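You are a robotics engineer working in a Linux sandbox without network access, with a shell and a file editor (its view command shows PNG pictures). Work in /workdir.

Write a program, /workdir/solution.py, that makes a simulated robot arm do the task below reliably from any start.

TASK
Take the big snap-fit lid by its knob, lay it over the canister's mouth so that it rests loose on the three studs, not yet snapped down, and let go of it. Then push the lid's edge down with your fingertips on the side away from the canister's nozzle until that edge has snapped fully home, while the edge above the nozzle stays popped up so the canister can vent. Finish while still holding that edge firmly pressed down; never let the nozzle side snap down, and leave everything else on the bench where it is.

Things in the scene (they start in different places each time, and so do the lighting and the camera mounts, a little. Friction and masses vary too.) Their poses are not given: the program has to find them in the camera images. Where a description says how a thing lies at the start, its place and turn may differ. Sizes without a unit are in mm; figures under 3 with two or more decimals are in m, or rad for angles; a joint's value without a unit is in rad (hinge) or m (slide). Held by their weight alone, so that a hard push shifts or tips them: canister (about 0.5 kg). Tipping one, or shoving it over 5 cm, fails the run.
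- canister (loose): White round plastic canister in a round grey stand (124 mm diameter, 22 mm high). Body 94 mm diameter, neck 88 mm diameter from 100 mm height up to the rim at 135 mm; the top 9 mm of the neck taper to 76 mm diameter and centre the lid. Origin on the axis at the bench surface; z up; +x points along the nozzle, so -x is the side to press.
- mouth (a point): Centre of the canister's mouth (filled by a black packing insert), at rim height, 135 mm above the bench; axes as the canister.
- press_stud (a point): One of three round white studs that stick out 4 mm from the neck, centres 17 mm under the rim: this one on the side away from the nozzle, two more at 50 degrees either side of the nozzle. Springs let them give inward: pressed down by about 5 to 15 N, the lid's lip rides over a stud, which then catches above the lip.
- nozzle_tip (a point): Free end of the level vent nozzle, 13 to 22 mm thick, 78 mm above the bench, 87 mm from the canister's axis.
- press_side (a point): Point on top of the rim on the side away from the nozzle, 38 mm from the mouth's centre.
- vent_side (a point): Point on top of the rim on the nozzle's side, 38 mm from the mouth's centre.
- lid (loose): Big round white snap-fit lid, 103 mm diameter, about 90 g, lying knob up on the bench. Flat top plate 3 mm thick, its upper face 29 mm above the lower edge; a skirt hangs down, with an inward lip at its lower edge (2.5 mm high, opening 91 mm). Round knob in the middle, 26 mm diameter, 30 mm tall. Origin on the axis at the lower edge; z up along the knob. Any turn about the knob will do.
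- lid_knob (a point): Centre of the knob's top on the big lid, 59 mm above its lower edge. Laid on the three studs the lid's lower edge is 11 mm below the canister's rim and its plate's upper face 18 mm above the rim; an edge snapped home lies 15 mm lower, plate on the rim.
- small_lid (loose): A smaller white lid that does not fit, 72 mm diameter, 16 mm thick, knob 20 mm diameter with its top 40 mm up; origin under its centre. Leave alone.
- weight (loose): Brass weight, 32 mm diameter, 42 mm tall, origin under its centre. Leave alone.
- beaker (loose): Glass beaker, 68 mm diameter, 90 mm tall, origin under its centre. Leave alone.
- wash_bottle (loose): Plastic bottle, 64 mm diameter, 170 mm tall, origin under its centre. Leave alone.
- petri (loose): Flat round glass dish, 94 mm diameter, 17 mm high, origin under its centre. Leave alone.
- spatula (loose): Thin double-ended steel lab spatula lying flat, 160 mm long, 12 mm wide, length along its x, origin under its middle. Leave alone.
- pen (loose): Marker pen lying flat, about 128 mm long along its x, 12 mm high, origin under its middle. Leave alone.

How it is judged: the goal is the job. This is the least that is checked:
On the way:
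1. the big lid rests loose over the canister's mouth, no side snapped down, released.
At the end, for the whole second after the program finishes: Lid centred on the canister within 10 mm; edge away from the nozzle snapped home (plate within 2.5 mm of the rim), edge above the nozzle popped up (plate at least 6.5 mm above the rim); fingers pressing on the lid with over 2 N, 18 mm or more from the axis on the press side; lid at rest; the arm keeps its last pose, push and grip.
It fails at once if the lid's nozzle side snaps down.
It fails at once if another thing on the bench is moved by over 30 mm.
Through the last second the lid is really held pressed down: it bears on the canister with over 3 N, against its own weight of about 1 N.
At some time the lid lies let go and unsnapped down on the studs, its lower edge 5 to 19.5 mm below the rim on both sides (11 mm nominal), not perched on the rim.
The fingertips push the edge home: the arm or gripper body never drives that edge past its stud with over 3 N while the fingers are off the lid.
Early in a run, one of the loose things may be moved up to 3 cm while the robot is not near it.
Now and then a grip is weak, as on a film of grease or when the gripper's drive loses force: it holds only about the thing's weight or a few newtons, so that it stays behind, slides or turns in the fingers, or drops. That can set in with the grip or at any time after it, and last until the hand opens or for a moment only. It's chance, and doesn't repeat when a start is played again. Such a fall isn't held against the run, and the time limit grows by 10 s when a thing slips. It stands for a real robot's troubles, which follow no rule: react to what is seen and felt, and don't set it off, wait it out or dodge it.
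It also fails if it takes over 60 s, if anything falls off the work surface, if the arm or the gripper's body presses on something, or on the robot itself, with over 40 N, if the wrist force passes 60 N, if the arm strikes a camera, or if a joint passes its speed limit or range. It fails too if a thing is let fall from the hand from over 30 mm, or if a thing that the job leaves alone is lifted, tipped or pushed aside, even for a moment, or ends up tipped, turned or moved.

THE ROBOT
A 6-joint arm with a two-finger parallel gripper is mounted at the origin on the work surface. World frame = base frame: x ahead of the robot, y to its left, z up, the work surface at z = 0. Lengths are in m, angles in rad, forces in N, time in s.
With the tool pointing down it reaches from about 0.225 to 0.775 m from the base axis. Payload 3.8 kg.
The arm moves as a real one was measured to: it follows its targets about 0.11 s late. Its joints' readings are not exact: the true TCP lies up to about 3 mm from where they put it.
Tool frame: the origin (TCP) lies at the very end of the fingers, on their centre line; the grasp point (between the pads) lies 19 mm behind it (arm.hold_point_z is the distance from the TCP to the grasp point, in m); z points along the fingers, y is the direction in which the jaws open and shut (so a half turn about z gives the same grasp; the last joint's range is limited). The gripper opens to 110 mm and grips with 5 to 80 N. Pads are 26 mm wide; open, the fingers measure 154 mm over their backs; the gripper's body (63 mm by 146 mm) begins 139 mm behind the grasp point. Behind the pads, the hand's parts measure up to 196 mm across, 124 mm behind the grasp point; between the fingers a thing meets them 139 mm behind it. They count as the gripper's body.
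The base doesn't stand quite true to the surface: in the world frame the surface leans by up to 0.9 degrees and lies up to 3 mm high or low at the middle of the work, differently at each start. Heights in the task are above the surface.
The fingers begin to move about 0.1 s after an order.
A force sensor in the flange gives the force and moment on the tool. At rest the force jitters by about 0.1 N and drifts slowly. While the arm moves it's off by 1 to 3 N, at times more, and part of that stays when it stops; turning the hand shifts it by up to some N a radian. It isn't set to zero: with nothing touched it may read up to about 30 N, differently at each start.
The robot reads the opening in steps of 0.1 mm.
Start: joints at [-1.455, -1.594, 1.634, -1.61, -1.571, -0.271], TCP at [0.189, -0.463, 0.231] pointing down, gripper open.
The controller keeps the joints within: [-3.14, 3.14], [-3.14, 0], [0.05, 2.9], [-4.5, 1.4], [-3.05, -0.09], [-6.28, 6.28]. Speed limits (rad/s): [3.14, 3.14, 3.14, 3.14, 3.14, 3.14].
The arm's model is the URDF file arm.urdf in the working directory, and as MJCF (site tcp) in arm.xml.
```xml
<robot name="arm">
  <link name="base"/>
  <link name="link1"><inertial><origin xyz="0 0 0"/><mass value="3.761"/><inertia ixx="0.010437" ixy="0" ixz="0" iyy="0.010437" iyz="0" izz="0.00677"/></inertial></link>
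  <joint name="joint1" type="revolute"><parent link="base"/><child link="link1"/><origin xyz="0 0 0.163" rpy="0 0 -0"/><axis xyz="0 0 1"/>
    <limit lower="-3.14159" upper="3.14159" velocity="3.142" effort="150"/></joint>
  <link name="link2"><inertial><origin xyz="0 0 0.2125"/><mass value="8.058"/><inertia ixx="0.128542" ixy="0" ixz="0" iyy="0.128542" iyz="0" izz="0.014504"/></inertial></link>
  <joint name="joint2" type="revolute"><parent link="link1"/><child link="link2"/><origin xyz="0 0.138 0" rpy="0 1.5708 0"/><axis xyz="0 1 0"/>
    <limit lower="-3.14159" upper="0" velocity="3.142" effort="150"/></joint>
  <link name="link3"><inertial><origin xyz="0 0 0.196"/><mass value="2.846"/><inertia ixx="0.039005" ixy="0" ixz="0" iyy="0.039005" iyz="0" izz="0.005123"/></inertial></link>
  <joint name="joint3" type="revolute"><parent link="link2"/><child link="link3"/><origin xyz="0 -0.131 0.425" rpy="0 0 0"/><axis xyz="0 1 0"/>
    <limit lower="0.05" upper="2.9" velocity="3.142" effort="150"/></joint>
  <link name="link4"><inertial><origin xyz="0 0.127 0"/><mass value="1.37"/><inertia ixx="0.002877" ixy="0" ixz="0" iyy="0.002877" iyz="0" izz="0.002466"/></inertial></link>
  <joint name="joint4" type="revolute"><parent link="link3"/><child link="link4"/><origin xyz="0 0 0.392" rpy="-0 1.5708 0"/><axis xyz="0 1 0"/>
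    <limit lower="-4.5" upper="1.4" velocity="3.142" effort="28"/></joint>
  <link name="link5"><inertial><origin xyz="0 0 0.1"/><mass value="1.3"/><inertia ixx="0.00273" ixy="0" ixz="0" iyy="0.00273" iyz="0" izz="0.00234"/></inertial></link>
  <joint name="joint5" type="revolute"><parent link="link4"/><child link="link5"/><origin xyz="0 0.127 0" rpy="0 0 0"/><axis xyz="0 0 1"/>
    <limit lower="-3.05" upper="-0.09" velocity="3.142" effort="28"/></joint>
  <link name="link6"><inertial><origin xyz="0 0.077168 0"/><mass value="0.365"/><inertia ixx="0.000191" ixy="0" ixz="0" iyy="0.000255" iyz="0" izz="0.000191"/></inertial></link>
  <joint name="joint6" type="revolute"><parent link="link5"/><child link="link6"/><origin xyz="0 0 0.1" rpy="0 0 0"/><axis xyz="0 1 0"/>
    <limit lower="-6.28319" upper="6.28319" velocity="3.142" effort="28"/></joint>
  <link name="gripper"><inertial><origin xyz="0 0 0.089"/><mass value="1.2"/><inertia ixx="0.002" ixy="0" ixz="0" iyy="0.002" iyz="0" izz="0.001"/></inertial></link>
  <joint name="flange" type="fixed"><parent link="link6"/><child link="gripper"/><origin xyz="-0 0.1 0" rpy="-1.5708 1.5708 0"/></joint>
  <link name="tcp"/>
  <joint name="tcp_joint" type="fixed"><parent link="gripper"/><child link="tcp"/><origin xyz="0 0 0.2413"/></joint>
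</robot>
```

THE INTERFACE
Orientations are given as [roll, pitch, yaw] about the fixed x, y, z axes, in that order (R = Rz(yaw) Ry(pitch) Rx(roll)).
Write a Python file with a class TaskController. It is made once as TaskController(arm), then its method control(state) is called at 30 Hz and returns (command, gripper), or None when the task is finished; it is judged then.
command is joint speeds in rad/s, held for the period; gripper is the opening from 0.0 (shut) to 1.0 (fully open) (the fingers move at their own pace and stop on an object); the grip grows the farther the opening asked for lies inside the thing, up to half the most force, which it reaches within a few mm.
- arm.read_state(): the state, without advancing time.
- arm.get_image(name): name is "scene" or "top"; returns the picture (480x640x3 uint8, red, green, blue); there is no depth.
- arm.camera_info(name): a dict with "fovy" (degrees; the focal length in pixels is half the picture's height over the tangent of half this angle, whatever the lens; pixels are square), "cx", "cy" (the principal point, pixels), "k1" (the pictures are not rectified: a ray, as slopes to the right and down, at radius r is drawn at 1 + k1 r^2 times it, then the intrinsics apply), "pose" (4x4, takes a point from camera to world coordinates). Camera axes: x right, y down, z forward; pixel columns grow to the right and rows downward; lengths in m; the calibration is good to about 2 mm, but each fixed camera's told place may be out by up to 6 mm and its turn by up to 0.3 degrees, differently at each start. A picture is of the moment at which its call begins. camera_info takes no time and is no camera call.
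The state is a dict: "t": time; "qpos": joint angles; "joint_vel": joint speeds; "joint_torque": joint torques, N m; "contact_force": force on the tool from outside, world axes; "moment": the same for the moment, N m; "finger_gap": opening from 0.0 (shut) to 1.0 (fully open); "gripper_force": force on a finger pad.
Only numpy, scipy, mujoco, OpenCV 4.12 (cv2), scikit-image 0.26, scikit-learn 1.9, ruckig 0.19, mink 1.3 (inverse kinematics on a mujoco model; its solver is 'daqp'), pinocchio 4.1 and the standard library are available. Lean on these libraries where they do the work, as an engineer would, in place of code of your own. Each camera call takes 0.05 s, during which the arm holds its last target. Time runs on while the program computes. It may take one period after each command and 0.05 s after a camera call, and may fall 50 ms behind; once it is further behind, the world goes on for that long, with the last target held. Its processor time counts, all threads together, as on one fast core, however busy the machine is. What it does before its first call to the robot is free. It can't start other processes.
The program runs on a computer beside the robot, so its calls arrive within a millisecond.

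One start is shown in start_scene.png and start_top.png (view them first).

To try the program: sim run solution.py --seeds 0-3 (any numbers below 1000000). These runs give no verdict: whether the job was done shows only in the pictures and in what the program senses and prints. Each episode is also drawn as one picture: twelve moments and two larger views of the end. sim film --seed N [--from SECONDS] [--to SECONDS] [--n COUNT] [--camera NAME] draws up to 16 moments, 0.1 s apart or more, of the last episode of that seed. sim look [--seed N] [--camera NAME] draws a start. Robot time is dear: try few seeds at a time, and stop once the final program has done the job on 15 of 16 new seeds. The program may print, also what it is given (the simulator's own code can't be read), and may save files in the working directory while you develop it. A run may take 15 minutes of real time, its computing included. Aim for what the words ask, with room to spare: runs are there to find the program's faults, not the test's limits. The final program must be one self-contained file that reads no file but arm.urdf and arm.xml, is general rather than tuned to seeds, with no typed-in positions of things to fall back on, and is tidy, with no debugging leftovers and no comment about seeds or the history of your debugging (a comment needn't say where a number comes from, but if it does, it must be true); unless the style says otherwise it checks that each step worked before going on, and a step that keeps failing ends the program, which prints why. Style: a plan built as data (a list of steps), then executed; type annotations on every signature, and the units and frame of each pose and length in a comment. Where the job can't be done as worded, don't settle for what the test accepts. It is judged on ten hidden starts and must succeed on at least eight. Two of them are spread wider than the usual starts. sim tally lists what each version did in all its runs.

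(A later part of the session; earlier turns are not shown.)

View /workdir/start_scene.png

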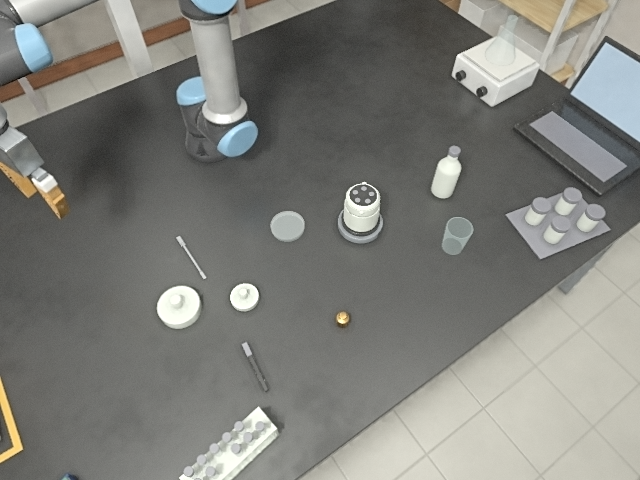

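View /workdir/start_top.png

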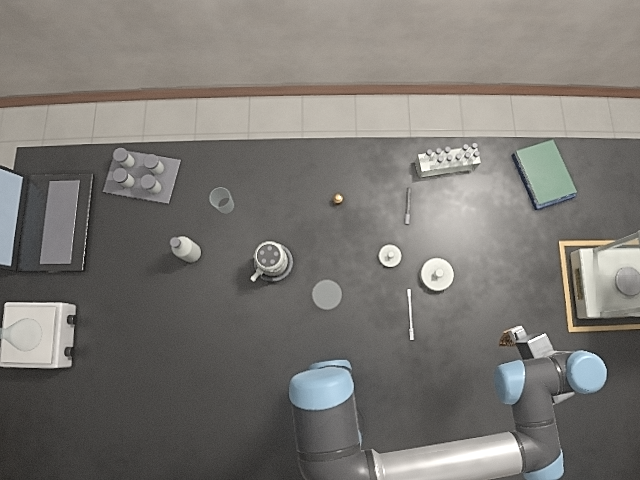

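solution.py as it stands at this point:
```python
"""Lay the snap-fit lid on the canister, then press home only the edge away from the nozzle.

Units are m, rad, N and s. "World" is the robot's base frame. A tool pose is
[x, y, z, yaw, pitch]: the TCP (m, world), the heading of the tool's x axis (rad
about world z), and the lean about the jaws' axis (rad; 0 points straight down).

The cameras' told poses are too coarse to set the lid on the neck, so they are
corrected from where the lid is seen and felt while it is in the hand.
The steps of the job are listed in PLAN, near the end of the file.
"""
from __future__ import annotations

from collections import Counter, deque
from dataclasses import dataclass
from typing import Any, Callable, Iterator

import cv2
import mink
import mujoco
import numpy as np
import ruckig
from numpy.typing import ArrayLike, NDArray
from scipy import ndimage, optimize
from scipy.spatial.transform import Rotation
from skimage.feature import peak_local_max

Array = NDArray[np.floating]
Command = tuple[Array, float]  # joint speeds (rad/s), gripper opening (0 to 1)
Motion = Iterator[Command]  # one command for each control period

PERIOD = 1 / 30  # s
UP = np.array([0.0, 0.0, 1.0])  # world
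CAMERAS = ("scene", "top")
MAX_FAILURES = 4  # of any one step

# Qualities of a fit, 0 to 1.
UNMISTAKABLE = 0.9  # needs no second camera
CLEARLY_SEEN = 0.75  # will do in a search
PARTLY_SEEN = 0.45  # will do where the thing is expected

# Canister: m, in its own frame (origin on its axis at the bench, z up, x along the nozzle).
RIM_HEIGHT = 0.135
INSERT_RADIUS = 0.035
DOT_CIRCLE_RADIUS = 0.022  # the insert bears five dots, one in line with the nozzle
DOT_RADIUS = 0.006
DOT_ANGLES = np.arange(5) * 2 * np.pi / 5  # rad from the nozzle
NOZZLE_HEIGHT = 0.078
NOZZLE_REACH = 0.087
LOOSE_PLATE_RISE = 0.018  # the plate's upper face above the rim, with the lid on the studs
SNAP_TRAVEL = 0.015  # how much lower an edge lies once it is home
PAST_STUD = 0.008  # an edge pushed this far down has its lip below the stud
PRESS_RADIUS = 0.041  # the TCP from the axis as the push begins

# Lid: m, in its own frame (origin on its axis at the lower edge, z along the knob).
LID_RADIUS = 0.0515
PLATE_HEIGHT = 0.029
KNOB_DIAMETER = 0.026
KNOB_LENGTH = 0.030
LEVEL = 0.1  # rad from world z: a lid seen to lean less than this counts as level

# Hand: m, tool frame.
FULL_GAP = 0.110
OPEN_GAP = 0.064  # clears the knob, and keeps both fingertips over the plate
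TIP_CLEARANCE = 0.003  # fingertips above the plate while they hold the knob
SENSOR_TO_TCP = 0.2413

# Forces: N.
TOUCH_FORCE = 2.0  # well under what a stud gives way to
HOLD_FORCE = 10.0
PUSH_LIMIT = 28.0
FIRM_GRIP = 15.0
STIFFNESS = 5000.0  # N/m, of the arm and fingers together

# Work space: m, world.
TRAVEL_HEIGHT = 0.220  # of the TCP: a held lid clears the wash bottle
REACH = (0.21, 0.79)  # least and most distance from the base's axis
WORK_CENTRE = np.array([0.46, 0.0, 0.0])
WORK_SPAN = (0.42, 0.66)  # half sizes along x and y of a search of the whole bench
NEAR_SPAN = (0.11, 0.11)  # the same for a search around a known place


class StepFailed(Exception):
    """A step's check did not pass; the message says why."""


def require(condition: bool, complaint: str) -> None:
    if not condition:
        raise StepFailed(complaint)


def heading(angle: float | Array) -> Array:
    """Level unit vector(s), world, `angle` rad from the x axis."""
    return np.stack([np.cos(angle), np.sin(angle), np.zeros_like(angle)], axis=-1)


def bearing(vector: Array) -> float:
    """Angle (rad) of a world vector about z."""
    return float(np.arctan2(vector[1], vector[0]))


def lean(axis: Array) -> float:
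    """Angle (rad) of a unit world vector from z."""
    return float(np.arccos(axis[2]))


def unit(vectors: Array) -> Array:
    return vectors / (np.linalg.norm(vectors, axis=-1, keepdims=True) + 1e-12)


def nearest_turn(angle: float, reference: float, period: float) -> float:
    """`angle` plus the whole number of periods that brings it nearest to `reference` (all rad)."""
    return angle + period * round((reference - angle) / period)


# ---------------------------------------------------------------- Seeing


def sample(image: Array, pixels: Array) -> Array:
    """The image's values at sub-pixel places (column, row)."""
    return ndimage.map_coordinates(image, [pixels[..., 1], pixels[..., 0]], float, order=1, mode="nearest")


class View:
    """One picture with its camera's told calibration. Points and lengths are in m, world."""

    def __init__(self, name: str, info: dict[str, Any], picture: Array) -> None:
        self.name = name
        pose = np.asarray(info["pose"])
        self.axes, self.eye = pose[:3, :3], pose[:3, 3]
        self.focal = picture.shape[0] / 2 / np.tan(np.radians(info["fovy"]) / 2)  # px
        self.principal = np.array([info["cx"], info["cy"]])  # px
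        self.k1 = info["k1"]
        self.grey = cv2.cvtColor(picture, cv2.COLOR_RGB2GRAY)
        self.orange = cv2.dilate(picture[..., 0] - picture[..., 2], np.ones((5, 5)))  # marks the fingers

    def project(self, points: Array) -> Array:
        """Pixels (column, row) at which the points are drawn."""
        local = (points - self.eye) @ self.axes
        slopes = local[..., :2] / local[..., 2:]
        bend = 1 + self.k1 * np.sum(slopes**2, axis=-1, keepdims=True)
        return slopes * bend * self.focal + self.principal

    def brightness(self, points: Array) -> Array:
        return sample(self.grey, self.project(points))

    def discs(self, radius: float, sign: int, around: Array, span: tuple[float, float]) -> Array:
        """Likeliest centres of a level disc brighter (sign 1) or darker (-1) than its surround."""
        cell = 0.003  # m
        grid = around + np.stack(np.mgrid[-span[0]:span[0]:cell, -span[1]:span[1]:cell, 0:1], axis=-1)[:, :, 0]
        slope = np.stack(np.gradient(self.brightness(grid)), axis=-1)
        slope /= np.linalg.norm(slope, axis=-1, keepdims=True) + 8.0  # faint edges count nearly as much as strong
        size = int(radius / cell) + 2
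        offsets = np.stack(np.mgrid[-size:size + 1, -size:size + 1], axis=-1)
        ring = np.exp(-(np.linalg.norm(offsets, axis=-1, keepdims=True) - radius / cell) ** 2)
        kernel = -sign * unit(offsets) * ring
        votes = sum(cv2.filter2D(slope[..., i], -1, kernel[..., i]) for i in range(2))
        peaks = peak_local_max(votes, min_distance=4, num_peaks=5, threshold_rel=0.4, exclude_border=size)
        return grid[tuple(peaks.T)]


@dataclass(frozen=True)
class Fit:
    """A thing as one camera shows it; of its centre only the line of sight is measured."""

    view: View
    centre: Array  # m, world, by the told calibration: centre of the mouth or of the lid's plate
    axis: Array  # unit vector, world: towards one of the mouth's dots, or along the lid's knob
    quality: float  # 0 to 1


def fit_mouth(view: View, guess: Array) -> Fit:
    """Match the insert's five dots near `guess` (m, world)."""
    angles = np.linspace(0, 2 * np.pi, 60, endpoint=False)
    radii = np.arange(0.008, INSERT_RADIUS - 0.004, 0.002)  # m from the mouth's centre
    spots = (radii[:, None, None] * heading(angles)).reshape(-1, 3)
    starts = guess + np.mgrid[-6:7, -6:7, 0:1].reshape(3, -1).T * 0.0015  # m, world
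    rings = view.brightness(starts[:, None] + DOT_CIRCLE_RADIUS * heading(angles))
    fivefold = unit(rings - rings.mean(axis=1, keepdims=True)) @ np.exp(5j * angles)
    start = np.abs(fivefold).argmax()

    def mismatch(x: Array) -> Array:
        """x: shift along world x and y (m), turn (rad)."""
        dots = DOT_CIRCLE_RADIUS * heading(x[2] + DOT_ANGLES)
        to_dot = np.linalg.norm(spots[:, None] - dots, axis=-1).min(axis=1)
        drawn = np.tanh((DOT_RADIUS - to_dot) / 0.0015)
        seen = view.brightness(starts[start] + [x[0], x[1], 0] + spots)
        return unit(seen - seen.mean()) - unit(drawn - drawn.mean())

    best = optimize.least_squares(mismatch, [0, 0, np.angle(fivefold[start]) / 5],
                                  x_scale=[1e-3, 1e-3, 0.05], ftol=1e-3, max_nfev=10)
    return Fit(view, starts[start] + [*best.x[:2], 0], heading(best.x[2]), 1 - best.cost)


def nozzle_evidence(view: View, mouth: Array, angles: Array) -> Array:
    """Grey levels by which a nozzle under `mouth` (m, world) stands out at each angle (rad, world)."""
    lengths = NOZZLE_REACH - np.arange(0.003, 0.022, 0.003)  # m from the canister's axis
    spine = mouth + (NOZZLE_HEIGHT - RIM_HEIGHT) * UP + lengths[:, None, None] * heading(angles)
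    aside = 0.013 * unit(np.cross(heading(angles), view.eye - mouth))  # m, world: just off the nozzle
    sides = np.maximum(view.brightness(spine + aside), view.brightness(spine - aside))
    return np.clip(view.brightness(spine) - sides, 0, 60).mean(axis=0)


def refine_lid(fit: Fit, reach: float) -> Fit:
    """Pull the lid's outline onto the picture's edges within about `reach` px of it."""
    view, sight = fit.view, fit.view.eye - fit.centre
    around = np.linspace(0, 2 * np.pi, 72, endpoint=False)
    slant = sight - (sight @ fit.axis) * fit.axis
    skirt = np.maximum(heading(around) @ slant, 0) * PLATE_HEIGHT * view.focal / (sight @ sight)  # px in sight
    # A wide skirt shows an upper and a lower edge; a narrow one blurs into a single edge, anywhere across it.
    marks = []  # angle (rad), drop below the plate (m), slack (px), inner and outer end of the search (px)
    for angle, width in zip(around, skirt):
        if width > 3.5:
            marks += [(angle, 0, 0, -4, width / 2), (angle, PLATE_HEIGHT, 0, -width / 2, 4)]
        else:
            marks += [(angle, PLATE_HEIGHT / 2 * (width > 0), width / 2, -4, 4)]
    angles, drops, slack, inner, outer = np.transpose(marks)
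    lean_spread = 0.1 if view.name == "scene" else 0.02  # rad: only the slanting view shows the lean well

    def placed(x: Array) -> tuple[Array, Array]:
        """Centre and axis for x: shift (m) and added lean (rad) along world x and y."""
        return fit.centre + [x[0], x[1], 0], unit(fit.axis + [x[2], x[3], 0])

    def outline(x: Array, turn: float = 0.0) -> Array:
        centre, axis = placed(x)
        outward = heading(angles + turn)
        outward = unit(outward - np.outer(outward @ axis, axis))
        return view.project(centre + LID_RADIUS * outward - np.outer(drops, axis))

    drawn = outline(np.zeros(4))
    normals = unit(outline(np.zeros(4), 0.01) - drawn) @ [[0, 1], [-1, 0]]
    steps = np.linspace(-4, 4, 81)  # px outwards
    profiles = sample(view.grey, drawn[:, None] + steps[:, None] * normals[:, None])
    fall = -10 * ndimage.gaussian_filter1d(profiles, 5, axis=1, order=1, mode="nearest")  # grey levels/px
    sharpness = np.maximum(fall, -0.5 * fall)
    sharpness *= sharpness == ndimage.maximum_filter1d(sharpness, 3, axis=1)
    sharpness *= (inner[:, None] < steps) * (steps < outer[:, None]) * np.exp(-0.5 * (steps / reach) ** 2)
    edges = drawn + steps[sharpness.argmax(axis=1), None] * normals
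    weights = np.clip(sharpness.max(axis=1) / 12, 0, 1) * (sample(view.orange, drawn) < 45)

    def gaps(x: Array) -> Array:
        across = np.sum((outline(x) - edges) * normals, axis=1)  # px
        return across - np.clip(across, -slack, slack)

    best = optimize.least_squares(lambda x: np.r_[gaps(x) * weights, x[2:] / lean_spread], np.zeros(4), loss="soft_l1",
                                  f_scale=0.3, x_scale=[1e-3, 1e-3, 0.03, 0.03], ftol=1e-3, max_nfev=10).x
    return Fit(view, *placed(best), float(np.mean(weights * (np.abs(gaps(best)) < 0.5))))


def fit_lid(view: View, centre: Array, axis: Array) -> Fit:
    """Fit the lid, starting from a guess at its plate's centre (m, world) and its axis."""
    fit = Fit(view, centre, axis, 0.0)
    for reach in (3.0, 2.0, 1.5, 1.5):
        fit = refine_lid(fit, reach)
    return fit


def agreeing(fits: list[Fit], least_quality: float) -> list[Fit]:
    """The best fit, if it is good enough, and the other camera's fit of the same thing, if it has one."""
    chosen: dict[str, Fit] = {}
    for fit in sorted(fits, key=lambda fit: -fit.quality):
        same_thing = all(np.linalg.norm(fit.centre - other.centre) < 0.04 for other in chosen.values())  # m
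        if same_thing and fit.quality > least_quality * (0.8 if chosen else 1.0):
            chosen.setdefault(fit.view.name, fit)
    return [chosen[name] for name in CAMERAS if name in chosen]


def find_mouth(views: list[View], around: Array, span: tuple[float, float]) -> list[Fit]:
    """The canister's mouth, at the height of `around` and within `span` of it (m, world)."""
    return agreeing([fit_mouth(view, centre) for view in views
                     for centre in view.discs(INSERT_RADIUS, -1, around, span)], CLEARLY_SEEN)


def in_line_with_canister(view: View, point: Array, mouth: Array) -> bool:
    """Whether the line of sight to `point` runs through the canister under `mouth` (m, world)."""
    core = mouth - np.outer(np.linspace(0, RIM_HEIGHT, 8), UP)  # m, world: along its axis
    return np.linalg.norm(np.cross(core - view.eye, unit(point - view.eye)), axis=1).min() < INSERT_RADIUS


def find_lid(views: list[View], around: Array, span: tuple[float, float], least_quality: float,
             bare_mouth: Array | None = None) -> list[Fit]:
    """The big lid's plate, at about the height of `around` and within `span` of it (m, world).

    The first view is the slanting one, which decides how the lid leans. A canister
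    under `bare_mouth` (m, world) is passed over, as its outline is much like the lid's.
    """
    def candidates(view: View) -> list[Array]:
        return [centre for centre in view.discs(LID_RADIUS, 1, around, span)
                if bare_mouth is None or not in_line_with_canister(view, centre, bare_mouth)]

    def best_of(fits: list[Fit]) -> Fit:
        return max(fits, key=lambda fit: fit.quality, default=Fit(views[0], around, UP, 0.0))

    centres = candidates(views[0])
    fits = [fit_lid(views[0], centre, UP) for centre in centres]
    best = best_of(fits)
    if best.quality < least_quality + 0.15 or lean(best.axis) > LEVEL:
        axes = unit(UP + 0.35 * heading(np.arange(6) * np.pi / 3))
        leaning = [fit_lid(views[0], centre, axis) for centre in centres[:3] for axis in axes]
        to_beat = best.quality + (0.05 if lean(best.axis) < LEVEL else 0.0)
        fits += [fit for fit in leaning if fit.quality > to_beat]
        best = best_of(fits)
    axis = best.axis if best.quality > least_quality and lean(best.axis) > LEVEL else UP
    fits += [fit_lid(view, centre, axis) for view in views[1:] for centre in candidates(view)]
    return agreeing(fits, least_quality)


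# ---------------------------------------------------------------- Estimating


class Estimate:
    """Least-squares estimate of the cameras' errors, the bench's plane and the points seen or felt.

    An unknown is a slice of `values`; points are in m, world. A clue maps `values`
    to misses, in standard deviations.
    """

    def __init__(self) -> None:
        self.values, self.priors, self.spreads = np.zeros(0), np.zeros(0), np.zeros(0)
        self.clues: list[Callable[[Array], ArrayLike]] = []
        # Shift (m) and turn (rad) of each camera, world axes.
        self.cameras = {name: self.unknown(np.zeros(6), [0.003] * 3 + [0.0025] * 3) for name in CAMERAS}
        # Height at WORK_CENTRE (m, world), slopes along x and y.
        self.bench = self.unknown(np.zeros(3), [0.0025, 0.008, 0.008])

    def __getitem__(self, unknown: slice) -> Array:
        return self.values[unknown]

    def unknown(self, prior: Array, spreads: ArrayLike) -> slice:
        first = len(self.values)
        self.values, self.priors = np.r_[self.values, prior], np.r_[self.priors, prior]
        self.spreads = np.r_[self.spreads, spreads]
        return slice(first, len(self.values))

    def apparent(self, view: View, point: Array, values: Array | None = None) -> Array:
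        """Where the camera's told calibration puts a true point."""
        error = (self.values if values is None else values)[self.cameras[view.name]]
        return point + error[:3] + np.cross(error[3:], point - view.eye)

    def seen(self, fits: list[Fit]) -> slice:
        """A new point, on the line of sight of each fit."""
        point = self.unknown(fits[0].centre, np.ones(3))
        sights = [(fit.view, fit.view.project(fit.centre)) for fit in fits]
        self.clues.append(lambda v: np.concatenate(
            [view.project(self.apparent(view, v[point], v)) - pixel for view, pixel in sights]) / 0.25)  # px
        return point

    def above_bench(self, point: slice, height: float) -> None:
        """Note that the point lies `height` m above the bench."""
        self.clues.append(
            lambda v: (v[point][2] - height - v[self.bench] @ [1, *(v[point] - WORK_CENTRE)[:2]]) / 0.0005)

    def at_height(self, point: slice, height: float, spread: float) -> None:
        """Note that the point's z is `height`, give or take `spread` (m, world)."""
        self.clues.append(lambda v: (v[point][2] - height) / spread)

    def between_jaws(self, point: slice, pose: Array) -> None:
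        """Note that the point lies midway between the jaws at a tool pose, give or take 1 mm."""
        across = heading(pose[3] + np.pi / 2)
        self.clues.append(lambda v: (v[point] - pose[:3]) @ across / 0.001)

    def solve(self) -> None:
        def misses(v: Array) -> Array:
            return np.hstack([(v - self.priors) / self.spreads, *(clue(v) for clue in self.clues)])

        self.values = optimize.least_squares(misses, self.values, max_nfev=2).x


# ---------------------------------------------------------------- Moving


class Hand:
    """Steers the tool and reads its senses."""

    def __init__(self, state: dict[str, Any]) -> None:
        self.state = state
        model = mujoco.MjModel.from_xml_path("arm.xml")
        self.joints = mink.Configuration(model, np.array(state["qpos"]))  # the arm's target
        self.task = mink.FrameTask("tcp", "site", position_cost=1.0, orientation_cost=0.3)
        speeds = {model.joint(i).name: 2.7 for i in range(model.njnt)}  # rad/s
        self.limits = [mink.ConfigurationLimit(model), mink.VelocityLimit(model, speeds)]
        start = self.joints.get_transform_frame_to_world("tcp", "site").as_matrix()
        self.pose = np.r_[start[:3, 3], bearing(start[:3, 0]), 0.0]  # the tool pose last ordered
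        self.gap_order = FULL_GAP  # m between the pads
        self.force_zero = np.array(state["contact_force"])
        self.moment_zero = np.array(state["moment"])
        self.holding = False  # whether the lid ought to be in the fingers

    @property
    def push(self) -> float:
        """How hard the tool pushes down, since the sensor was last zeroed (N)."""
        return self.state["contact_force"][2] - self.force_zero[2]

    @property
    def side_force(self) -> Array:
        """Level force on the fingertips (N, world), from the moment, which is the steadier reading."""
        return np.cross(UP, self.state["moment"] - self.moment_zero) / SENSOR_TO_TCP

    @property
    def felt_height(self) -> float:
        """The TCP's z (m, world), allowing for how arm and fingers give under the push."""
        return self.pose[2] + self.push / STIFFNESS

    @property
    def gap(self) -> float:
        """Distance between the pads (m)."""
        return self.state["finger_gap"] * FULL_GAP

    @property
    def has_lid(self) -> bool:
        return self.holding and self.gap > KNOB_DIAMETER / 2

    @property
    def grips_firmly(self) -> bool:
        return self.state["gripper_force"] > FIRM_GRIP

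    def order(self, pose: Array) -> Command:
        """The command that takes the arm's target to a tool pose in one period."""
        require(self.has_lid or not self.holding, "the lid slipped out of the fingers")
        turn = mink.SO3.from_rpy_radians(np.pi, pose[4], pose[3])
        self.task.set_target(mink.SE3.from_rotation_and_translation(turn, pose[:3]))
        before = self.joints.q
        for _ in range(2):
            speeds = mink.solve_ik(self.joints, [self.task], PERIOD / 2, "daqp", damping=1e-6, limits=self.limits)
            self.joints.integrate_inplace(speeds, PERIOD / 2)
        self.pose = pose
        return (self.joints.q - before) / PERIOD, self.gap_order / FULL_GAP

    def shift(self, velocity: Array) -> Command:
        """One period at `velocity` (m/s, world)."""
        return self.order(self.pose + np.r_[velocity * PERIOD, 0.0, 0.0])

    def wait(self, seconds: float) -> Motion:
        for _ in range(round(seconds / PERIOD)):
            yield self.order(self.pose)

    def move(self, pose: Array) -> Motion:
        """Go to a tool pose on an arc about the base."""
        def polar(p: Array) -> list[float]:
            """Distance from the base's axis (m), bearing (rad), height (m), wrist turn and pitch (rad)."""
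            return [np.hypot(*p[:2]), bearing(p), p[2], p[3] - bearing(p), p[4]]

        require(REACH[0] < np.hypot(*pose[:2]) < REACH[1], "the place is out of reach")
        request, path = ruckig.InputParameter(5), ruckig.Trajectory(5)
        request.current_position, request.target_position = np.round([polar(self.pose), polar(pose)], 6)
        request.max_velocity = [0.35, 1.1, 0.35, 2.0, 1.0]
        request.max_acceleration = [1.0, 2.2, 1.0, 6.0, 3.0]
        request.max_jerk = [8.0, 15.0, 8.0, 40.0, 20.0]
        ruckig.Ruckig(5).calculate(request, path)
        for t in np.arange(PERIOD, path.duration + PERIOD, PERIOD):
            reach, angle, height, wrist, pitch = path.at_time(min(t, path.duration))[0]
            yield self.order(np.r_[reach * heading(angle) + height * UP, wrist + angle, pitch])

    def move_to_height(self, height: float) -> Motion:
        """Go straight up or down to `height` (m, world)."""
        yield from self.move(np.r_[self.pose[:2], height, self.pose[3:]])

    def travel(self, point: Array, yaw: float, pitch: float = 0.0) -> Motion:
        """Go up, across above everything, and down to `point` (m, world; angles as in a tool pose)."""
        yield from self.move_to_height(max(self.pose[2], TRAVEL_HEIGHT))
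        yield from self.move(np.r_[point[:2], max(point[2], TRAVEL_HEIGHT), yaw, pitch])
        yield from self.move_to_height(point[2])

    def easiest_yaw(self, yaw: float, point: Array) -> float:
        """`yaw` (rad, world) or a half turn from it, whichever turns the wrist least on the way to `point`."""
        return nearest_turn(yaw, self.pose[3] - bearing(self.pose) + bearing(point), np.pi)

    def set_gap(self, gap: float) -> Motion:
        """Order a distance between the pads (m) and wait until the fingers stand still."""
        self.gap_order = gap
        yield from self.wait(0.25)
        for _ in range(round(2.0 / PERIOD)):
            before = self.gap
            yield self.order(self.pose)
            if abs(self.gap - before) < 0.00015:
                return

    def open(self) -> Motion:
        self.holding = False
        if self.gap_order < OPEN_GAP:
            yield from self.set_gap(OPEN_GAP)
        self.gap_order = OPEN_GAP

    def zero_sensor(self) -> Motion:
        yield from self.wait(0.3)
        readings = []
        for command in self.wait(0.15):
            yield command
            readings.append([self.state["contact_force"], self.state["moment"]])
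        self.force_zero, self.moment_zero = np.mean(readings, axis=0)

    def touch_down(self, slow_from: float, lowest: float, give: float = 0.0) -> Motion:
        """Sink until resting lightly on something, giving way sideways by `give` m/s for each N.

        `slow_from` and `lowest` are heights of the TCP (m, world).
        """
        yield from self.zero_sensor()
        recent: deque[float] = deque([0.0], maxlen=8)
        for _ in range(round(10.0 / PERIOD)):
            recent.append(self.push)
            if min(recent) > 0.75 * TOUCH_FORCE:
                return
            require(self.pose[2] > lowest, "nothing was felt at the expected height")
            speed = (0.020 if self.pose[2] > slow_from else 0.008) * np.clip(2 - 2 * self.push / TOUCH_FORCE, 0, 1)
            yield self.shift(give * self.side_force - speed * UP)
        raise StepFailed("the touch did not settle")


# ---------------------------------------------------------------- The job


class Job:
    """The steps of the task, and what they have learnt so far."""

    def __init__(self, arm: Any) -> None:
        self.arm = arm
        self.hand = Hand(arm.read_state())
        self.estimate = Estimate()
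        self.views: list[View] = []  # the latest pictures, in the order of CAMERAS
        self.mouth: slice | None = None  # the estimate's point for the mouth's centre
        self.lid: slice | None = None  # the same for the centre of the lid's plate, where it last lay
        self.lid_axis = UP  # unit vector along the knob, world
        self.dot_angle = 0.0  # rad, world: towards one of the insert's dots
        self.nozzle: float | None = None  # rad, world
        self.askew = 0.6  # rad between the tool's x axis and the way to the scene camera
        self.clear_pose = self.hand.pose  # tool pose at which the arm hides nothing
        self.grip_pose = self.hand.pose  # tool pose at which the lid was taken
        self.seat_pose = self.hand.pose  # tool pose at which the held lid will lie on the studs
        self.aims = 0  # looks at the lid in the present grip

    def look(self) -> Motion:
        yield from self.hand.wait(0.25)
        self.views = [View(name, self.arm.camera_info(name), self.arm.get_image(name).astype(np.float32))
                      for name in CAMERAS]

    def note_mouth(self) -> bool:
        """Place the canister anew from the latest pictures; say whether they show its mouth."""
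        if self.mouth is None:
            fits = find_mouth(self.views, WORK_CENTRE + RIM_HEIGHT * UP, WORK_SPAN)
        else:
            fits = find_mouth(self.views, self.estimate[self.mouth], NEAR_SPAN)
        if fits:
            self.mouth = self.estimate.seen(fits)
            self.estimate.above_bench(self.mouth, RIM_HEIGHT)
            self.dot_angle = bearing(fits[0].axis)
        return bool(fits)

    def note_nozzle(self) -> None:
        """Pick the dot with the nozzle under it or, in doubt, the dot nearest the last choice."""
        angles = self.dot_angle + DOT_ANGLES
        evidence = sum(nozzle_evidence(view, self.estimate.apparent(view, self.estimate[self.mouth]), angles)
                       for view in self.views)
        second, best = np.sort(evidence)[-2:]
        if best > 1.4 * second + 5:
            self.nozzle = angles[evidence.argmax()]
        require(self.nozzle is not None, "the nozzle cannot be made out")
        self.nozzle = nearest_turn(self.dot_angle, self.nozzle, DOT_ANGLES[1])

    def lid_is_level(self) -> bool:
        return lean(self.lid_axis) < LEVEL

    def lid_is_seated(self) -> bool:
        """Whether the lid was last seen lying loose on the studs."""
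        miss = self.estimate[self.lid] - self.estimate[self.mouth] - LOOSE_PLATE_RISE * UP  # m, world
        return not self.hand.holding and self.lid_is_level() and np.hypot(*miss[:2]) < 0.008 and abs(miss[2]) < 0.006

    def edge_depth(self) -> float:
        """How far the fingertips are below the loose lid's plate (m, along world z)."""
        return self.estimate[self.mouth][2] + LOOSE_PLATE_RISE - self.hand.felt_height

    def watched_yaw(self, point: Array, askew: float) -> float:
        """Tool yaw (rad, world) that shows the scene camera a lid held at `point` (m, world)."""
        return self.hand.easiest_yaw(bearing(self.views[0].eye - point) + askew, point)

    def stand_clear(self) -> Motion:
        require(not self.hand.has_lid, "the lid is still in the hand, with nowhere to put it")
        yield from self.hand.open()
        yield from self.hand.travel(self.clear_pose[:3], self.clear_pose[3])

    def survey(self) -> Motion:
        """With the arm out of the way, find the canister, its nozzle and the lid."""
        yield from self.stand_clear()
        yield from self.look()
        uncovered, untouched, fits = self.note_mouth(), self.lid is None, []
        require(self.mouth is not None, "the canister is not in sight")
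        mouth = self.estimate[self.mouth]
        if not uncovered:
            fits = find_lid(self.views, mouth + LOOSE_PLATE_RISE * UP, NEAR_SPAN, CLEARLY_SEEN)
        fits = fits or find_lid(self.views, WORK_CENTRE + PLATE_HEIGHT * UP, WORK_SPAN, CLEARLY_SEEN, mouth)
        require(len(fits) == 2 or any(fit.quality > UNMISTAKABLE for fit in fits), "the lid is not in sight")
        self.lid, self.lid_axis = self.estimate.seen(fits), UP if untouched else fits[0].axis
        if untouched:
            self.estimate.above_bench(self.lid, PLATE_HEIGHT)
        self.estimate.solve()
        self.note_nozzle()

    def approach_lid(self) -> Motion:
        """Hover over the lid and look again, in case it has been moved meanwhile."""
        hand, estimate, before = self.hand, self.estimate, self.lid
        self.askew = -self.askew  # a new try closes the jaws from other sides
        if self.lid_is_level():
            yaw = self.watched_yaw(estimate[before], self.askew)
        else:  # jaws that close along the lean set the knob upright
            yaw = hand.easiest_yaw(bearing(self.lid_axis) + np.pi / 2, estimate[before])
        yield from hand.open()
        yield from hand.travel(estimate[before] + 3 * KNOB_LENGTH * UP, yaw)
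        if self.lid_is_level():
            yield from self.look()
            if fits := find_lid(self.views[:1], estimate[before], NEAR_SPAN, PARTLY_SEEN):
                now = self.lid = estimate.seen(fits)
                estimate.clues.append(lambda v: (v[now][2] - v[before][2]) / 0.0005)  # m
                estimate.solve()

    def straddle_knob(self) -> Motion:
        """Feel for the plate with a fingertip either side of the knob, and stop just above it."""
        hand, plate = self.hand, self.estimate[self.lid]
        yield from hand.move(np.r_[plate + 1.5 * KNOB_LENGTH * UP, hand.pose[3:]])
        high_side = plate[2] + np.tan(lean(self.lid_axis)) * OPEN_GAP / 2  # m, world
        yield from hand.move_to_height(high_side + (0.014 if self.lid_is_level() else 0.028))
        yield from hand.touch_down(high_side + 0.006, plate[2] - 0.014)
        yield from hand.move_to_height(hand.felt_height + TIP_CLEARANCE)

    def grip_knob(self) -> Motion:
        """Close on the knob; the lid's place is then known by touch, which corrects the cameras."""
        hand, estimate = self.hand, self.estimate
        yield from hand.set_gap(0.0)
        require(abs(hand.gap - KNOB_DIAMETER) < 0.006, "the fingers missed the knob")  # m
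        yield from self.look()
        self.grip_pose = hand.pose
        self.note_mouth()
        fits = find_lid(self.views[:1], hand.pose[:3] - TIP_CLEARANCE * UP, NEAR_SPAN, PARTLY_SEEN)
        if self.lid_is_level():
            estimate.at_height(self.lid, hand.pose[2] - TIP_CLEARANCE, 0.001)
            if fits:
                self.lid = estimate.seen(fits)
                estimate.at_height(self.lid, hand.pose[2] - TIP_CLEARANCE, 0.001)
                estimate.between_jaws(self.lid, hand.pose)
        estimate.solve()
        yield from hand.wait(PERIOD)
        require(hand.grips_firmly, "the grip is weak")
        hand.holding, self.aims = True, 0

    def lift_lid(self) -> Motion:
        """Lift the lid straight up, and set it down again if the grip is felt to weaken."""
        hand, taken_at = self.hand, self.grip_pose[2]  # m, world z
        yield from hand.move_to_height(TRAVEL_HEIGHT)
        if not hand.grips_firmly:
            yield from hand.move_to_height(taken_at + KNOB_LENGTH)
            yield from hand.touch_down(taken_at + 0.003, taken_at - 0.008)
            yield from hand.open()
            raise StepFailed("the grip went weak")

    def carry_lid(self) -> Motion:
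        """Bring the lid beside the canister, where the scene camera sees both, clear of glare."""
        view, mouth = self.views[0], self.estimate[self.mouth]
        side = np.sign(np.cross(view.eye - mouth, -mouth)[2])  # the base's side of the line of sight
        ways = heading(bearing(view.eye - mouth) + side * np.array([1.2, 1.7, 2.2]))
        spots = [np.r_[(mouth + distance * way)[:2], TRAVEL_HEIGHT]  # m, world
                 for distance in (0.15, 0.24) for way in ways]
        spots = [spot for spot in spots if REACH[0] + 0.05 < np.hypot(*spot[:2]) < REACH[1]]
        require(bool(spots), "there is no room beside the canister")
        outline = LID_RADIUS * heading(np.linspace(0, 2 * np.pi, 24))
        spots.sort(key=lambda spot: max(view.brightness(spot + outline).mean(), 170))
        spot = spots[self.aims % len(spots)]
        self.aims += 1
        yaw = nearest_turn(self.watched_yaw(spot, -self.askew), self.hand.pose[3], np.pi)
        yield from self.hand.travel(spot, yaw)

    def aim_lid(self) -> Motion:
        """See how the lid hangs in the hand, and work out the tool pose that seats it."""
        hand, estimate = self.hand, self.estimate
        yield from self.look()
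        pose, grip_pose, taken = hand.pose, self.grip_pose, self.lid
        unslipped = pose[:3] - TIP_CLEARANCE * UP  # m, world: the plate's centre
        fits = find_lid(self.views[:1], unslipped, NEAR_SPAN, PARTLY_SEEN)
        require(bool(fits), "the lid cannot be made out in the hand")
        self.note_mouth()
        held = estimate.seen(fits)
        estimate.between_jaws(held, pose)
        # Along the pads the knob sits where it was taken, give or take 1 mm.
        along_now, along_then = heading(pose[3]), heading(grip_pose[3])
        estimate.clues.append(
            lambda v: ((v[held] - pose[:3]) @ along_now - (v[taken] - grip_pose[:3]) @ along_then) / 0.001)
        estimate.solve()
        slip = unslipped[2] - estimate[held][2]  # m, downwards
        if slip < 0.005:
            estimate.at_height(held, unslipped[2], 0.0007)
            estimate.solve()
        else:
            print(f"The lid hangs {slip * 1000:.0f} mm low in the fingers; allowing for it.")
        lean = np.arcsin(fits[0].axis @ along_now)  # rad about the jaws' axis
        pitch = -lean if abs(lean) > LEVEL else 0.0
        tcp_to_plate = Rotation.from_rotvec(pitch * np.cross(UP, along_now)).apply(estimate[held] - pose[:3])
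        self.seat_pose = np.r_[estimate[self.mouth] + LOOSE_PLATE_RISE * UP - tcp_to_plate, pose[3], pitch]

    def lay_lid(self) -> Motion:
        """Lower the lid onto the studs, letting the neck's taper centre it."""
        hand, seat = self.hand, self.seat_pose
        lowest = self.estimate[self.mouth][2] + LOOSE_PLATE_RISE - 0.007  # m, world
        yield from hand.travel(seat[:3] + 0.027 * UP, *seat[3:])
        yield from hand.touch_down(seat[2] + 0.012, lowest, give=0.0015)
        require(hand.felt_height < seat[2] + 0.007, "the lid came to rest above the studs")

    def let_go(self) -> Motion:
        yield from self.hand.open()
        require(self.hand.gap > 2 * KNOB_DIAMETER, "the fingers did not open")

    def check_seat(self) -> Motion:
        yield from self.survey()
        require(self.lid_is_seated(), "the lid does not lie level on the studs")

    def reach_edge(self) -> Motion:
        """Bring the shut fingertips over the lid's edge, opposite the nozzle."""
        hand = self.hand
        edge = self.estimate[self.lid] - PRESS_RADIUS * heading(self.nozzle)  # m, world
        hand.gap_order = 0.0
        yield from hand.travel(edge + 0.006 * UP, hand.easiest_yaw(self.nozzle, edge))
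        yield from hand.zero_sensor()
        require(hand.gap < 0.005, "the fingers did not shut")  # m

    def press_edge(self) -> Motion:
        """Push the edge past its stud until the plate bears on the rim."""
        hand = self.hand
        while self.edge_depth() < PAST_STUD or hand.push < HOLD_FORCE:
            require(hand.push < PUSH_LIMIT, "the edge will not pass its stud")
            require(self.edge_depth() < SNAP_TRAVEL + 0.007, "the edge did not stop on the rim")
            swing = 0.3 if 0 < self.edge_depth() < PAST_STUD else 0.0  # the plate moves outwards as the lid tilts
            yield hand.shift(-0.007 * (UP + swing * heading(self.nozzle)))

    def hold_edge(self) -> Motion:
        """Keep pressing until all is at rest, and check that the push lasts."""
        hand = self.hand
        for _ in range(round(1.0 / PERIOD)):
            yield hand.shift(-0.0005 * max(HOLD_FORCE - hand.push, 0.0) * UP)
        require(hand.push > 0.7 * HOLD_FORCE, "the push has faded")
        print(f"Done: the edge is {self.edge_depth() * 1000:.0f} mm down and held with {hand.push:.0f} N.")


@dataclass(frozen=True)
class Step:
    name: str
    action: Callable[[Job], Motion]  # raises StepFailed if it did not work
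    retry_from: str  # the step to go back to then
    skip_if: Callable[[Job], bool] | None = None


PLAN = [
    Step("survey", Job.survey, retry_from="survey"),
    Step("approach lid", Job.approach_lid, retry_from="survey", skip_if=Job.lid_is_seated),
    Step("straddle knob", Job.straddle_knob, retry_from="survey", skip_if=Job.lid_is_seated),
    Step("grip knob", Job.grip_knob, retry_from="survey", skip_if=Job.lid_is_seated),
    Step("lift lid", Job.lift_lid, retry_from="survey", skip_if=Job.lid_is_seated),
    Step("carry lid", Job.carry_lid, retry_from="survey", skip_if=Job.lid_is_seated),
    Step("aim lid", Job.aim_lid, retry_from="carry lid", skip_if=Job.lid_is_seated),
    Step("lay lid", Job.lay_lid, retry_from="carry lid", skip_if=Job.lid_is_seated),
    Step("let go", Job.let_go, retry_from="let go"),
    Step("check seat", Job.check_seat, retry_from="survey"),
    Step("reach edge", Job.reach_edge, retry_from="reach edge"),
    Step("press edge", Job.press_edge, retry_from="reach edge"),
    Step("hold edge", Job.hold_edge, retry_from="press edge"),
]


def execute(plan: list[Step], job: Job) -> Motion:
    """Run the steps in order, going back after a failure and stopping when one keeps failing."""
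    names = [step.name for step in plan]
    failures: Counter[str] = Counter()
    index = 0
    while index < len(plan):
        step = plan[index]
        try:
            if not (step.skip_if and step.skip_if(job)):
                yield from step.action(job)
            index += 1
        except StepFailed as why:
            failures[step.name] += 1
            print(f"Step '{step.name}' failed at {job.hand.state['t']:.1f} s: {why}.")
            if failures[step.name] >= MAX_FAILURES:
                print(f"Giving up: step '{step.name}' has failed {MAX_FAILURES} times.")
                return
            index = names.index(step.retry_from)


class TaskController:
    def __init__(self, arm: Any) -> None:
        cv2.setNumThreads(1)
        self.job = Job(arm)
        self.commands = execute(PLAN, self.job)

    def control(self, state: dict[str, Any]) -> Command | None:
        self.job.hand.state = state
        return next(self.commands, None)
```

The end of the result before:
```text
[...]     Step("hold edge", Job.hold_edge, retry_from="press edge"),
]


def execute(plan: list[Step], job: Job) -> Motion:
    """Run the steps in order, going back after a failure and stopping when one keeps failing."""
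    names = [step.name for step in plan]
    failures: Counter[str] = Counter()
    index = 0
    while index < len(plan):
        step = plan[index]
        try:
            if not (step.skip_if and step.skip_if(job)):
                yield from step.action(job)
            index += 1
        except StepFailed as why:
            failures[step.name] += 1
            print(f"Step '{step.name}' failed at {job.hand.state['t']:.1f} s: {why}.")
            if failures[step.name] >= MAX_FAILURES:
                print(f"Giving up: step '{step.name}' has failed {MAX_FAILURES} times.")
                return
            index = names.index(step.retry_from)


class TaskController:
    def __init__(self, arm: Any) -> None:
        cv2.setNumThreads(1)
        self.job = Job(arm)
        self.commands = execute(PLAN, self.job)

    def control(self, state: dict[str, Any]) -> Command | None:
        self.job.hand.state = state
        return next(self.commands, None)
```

```bash
cd /workdir; cat edlib.py - > ed.py <<'E'
rep('''        lean = np.arcsin(fits[0].axis @ along_now)  # rad about the jaws' axis
        pitch = -lean if abs(lean) > LEVEL else 0.0''','''        turned = np.arcsin(fits[0].axis @ along_now)  # rad about the jaws' axis
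        pitch = -turned if abs(turned) > LEVEL else 0.0''')
rep('''        if best > 1.4 * second + 5:
''','''        margin = 5 if self.nozzle is None else 30  # grey levels
        if best > 1.4 * second + margin:
''')
between('''        if self.lid_is_level():
            yaw = self.watched_yaw''','        yield from hand.open()\n        yield from hand.travel(estimate[before]','''        to_mouth = estimate[self.mouth] - estimate[before]  # m, world
        if to_mouth[2] > RIM_HEIGHT / 3 and np.hypot(*to_mouth[:2]) < 0.16:  # turn the narrow side to the canister
            yaw = hand.easiest_yaw(bearing(to_mouth), estimate[before])
        elif not self.lid_is_level():  # jaws that close along the lean set the knob upright
            yaw = hand.easiest_yaw(bearing(self.lid_axis) + np.pi / 2, estimate[before])
        else:
            yaw = self.watched_yaw(estimate[before], self.askew)
''')
open('solution.py','w').write(s)
E
python3 ed.py
sed -i "s/^_F = .*/_F = {'0.224241': ('carry lid', 16, 28, 12), '0.236159': ('carry lid', 3, 28, 4), '0.232312': ('lay lid', 58, 28, 12)}/" fault.py
cat >> fault.py <<'E'
_once = []
def _w3(st):
    def act(j):
        if st.name == 'lay lid' and not _once and '%.6f' % j.arm.camera_info('top')['pose'][0][3] == '0.232312':
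            _once.append(1); j.seat_pose[:3] += 0.013 * heading(j.nozzle + 2.2)
        yield from st.action(j)
    return Step(st.name, act, st.retry_from, st.skip_if)
PLAN = [_w3(s) for s in PLAN]
E
cat solution.py devtail.py fault.py > devf.py; sim run devf.py --seeds 3-5;  sim run devf.py --seeds 9
```

```text
seed 3: ran (39.86 s, 1.11 s of it while the program computed)
  peaks (forces smoothed over 0.04 s; joint_speed as a share of its limit): {'wrist_N': 14.03, 'joint_speed': 0.63}
  printed:
      0.3 survey: mouth [531.2 207.3 135.1] lid [ 471.9 -275.6   28.3] noz 30 M:s0.95,t0.95 L:s0.98/0d,t1.00 [60, 16, 9, 0, 3] [60, 0, 1, 4, 0]
      3.0 approach lid:  L:s0.90/0d
      7.0 straddle knob: dz -4.0 pk 6.7 
      7.7 grip knob:  M:s0.95,t0.95 L:s0.71/2d
    INJECT ('carry lid', 16, 28, 12) 9.26
      9.9 carry lid:  GRIPMIN 0 
    Step 'carry lid' failed at 9.9 s: the lid slipped out of the fingers.
     12.5 survey: mouth [530.  207.3 133.2] lid [518.8 -31.1  28. ] noz 30 M:s0.95,t0.95 L:s0.97/1d,t1.00 [60, 18, 9, 0, 3] [60, 1, 1, 4, 0]
     15.5 approach lid:  L:s0.90/0d
     19.2 straddle knob: dz -2.0 pk 8.1 
     20.0 grip knob:  M:s0.95,t0.95 L:s0.71/3d
     22.5 aim lid: mouth [530.  207.8 132.2] inhand [-0.4  0.9 -3. ] pitch 0.00 L:s0.77/1d M:s0.95,t0.95
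     27.2 lay lid: vs seat [ 0.3  0.4 -0. ] pk 3.8 side 1.8 
     30.6 check seat: lid-mouth [ 0.8  0.6 18. ] noz 30 M: L:s0.76/0d,t1.00 [60, 2, 7, 0, 4] [38, 0, 1, 5, 0]
     37.5 press edge: snap 5.2 side 3.2 
    Done: the edge is 15 mm down and held with 14 N.
    data/r_0.224241.pkl t=38.5
seed 4: ran (37.1 s, 0.85 s of it while the program computed)
  peaks (forces smoothed over 0.04 s; joint_speed as a share of its limit): {'wrist_N': 12.72, 'joint_speed': 0.64}
  printed:
      0.3 survey: mouth [560.7 138.6 136.3] lid [ 595.8 -263.1   28.7] noz 212 M:s0.95,t0.93 L:s1.00/2d,t0.99 [2, 1, 28, 60, 1] [0, 0, 0, 60, 1]
      3.0 approach lid:  L:s0.96/2d
      6.0 straddle knob: dz 3.3 pk 5.9 
      6.8 grip knob:  M:s0.94,t0.93 L:s0.82/3d
    INJECT ('carry lid', 3, 28, 4) 7.86
      8.2 carry lid:  GRIPMIN 0 
    Step 'carry lid' failed at 8.2 s: the lid slipped out of the fingers.
     10.4 survey: mouth [562.  138.5 138.2] lid [ 587.5 -258.2   31.4] noz 212 M:s0.95,t0.93 L:s1.00/2d,t1.00 [2, 2, 27, 60, 1] [0, 1, 0, 60, 0]
     13.1 approach lid:  L:s0.95/2d
     16.6 straddle knob: dz 0.8 pk 6.8 
     17.4 grip knob:  M:s0.94,t0.93 L:s0.86/2d
     19.8 aim lid: mouth [564.8 136.9 137.6] inhand [-1.5  1.9 -2.9] pitch 0.00 L:s0.68/2d M:s0.95,t0.93
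     24.5 lay lid: vs seat [-0.4  0.2 -1.1] pk 4.2 side 2.3 
     27.8 check seat: lid-mouth [ 0.3 -0.5 18.2] noz 212 M: L:s0.86/1d,t1.00 [2, 1, 0, 60, 1] [0, 0, 1, 60, 0]
     34.8 press edge: snap 4.5 side 3.0 
    Done: the edge is 16 mm down and held with 13 N.
    data/r_0.236159.pkl t=35.8
seed 5: ran (31.49 s, 0.78 s of it while the program computed)
  peaks (forces smoothed over 0.04 s; joint_speed as a share of its limit): {'wrist_N': 14.57, 'joint_speed': 0.35}
  printed:
      0.3 survey: mouth [496.8 166.6 136.6] lid [ 503.9 -161.3   27.7] noz 284 M:s0.96,t0.95 L:s0.96/1d,t1.00 [9, 0, 34, 1, 60] [0, 0, 0, 2, 60]
      3.1 approach lid:  L:s1.00/1d
      6.8 straddle knob: dz -2.4 pk 7.2 
      7.6 grip knob:  M:s0.96,t0.95 L:s0.70/5d
      9.9 aim lid: mouth [496.4 166.8 135.4] inhand [-1.  -0.1 -3. ] pitch 0.00 L:s0.75/2d M:s0.96,t0.95
    INJECT ('lay lid', 58, 28, 12) 11.97
     12.8 lay lid:  GRIPMIN 0 
    Step 'lay lid' failed at 12.8 s: the lid came to rest above the studs.
    The lid hangs 23 mm low in the fingers; allowing for it.
     14.5 aim lid: mouth [496.2 167.5 135.4] inhand [  4.3  -0.1 -25.3] pitch 0.25 L:s0.60/17d M:s0.96,t0.93
     19.0 lay lid: vs seat [-0.4  4.1  1.6] pk 1.9 side 3.8 
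     22.3 check seat: lid-mouth [ 0.1  3.4 16.4] noz 284 M: L:s0.74/5d,t0.97 [6, 0, 0, 1, 60] [0, 0, 0, 4, 60]
     29.1 press edge: snap 0.2 side 2.6 
    Done: the edge is 16 mm down and held with 14 N.
    data/r_0.232312.pkl t=30.1
seed 3 drawn, picture: /workdir/pics/film_36_3.png
seed 4 drawn, picture: /workdir/pics/film_36_4.png
seed 5 drawn, picture: /workdir/pics/film_36_5.png
3 run
seed 9: ran (27.87 s, 0.98 s of it while the program computed)
  peaks (forces smoothed over 0.04 s; joint_speed as a share of its limit): {'wrist_N': 13.47, 'joint_speed': 0.35}
  printed:
      0.3 survey: mouth [469.  247.6 136. ] lid [509.1 -81.7  30.1] noz 98 M:s0.87,t0.95 L:s0.88/1d,t0.99 [1, 52, 13, 0, 12] [1, 60, 0, 7, 0]
      3.5 approach lid:  L:s0.89/2d
      7.1 straddle knob: dz -0.9 pk 7.9 
      7.9 grip knob:  M:s0.94,t0.95 L:s0.74/3d
     10.2 aim lid: mouth [466.9 243.9 134.9] inhand [ 1.6  0.5 -2.9] pitch 0.00 L:s0.66/2d M:s0.94,t0.77
     15.0 lay lid: vs seat [-0.2 -0.3 -1.8] pk 4.4 side 1.4 
     18.5 check seat: lid-mouth [ 0.7 -0.3 17.7] noz 99 M: L:s0.77/1d,t0.96 [1, 0, 0, 0, 5] [3, 60, 0, 6, 0]
     25.5 press edge: snap 4.7 side 2.9 
    Done: the edge is 16 mm down and held with 14 N.
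    data/r_0.247360.pkl t=26.5
seed 9 drawn, picture: /workdir/pics/film_37_9.png
1 run
```

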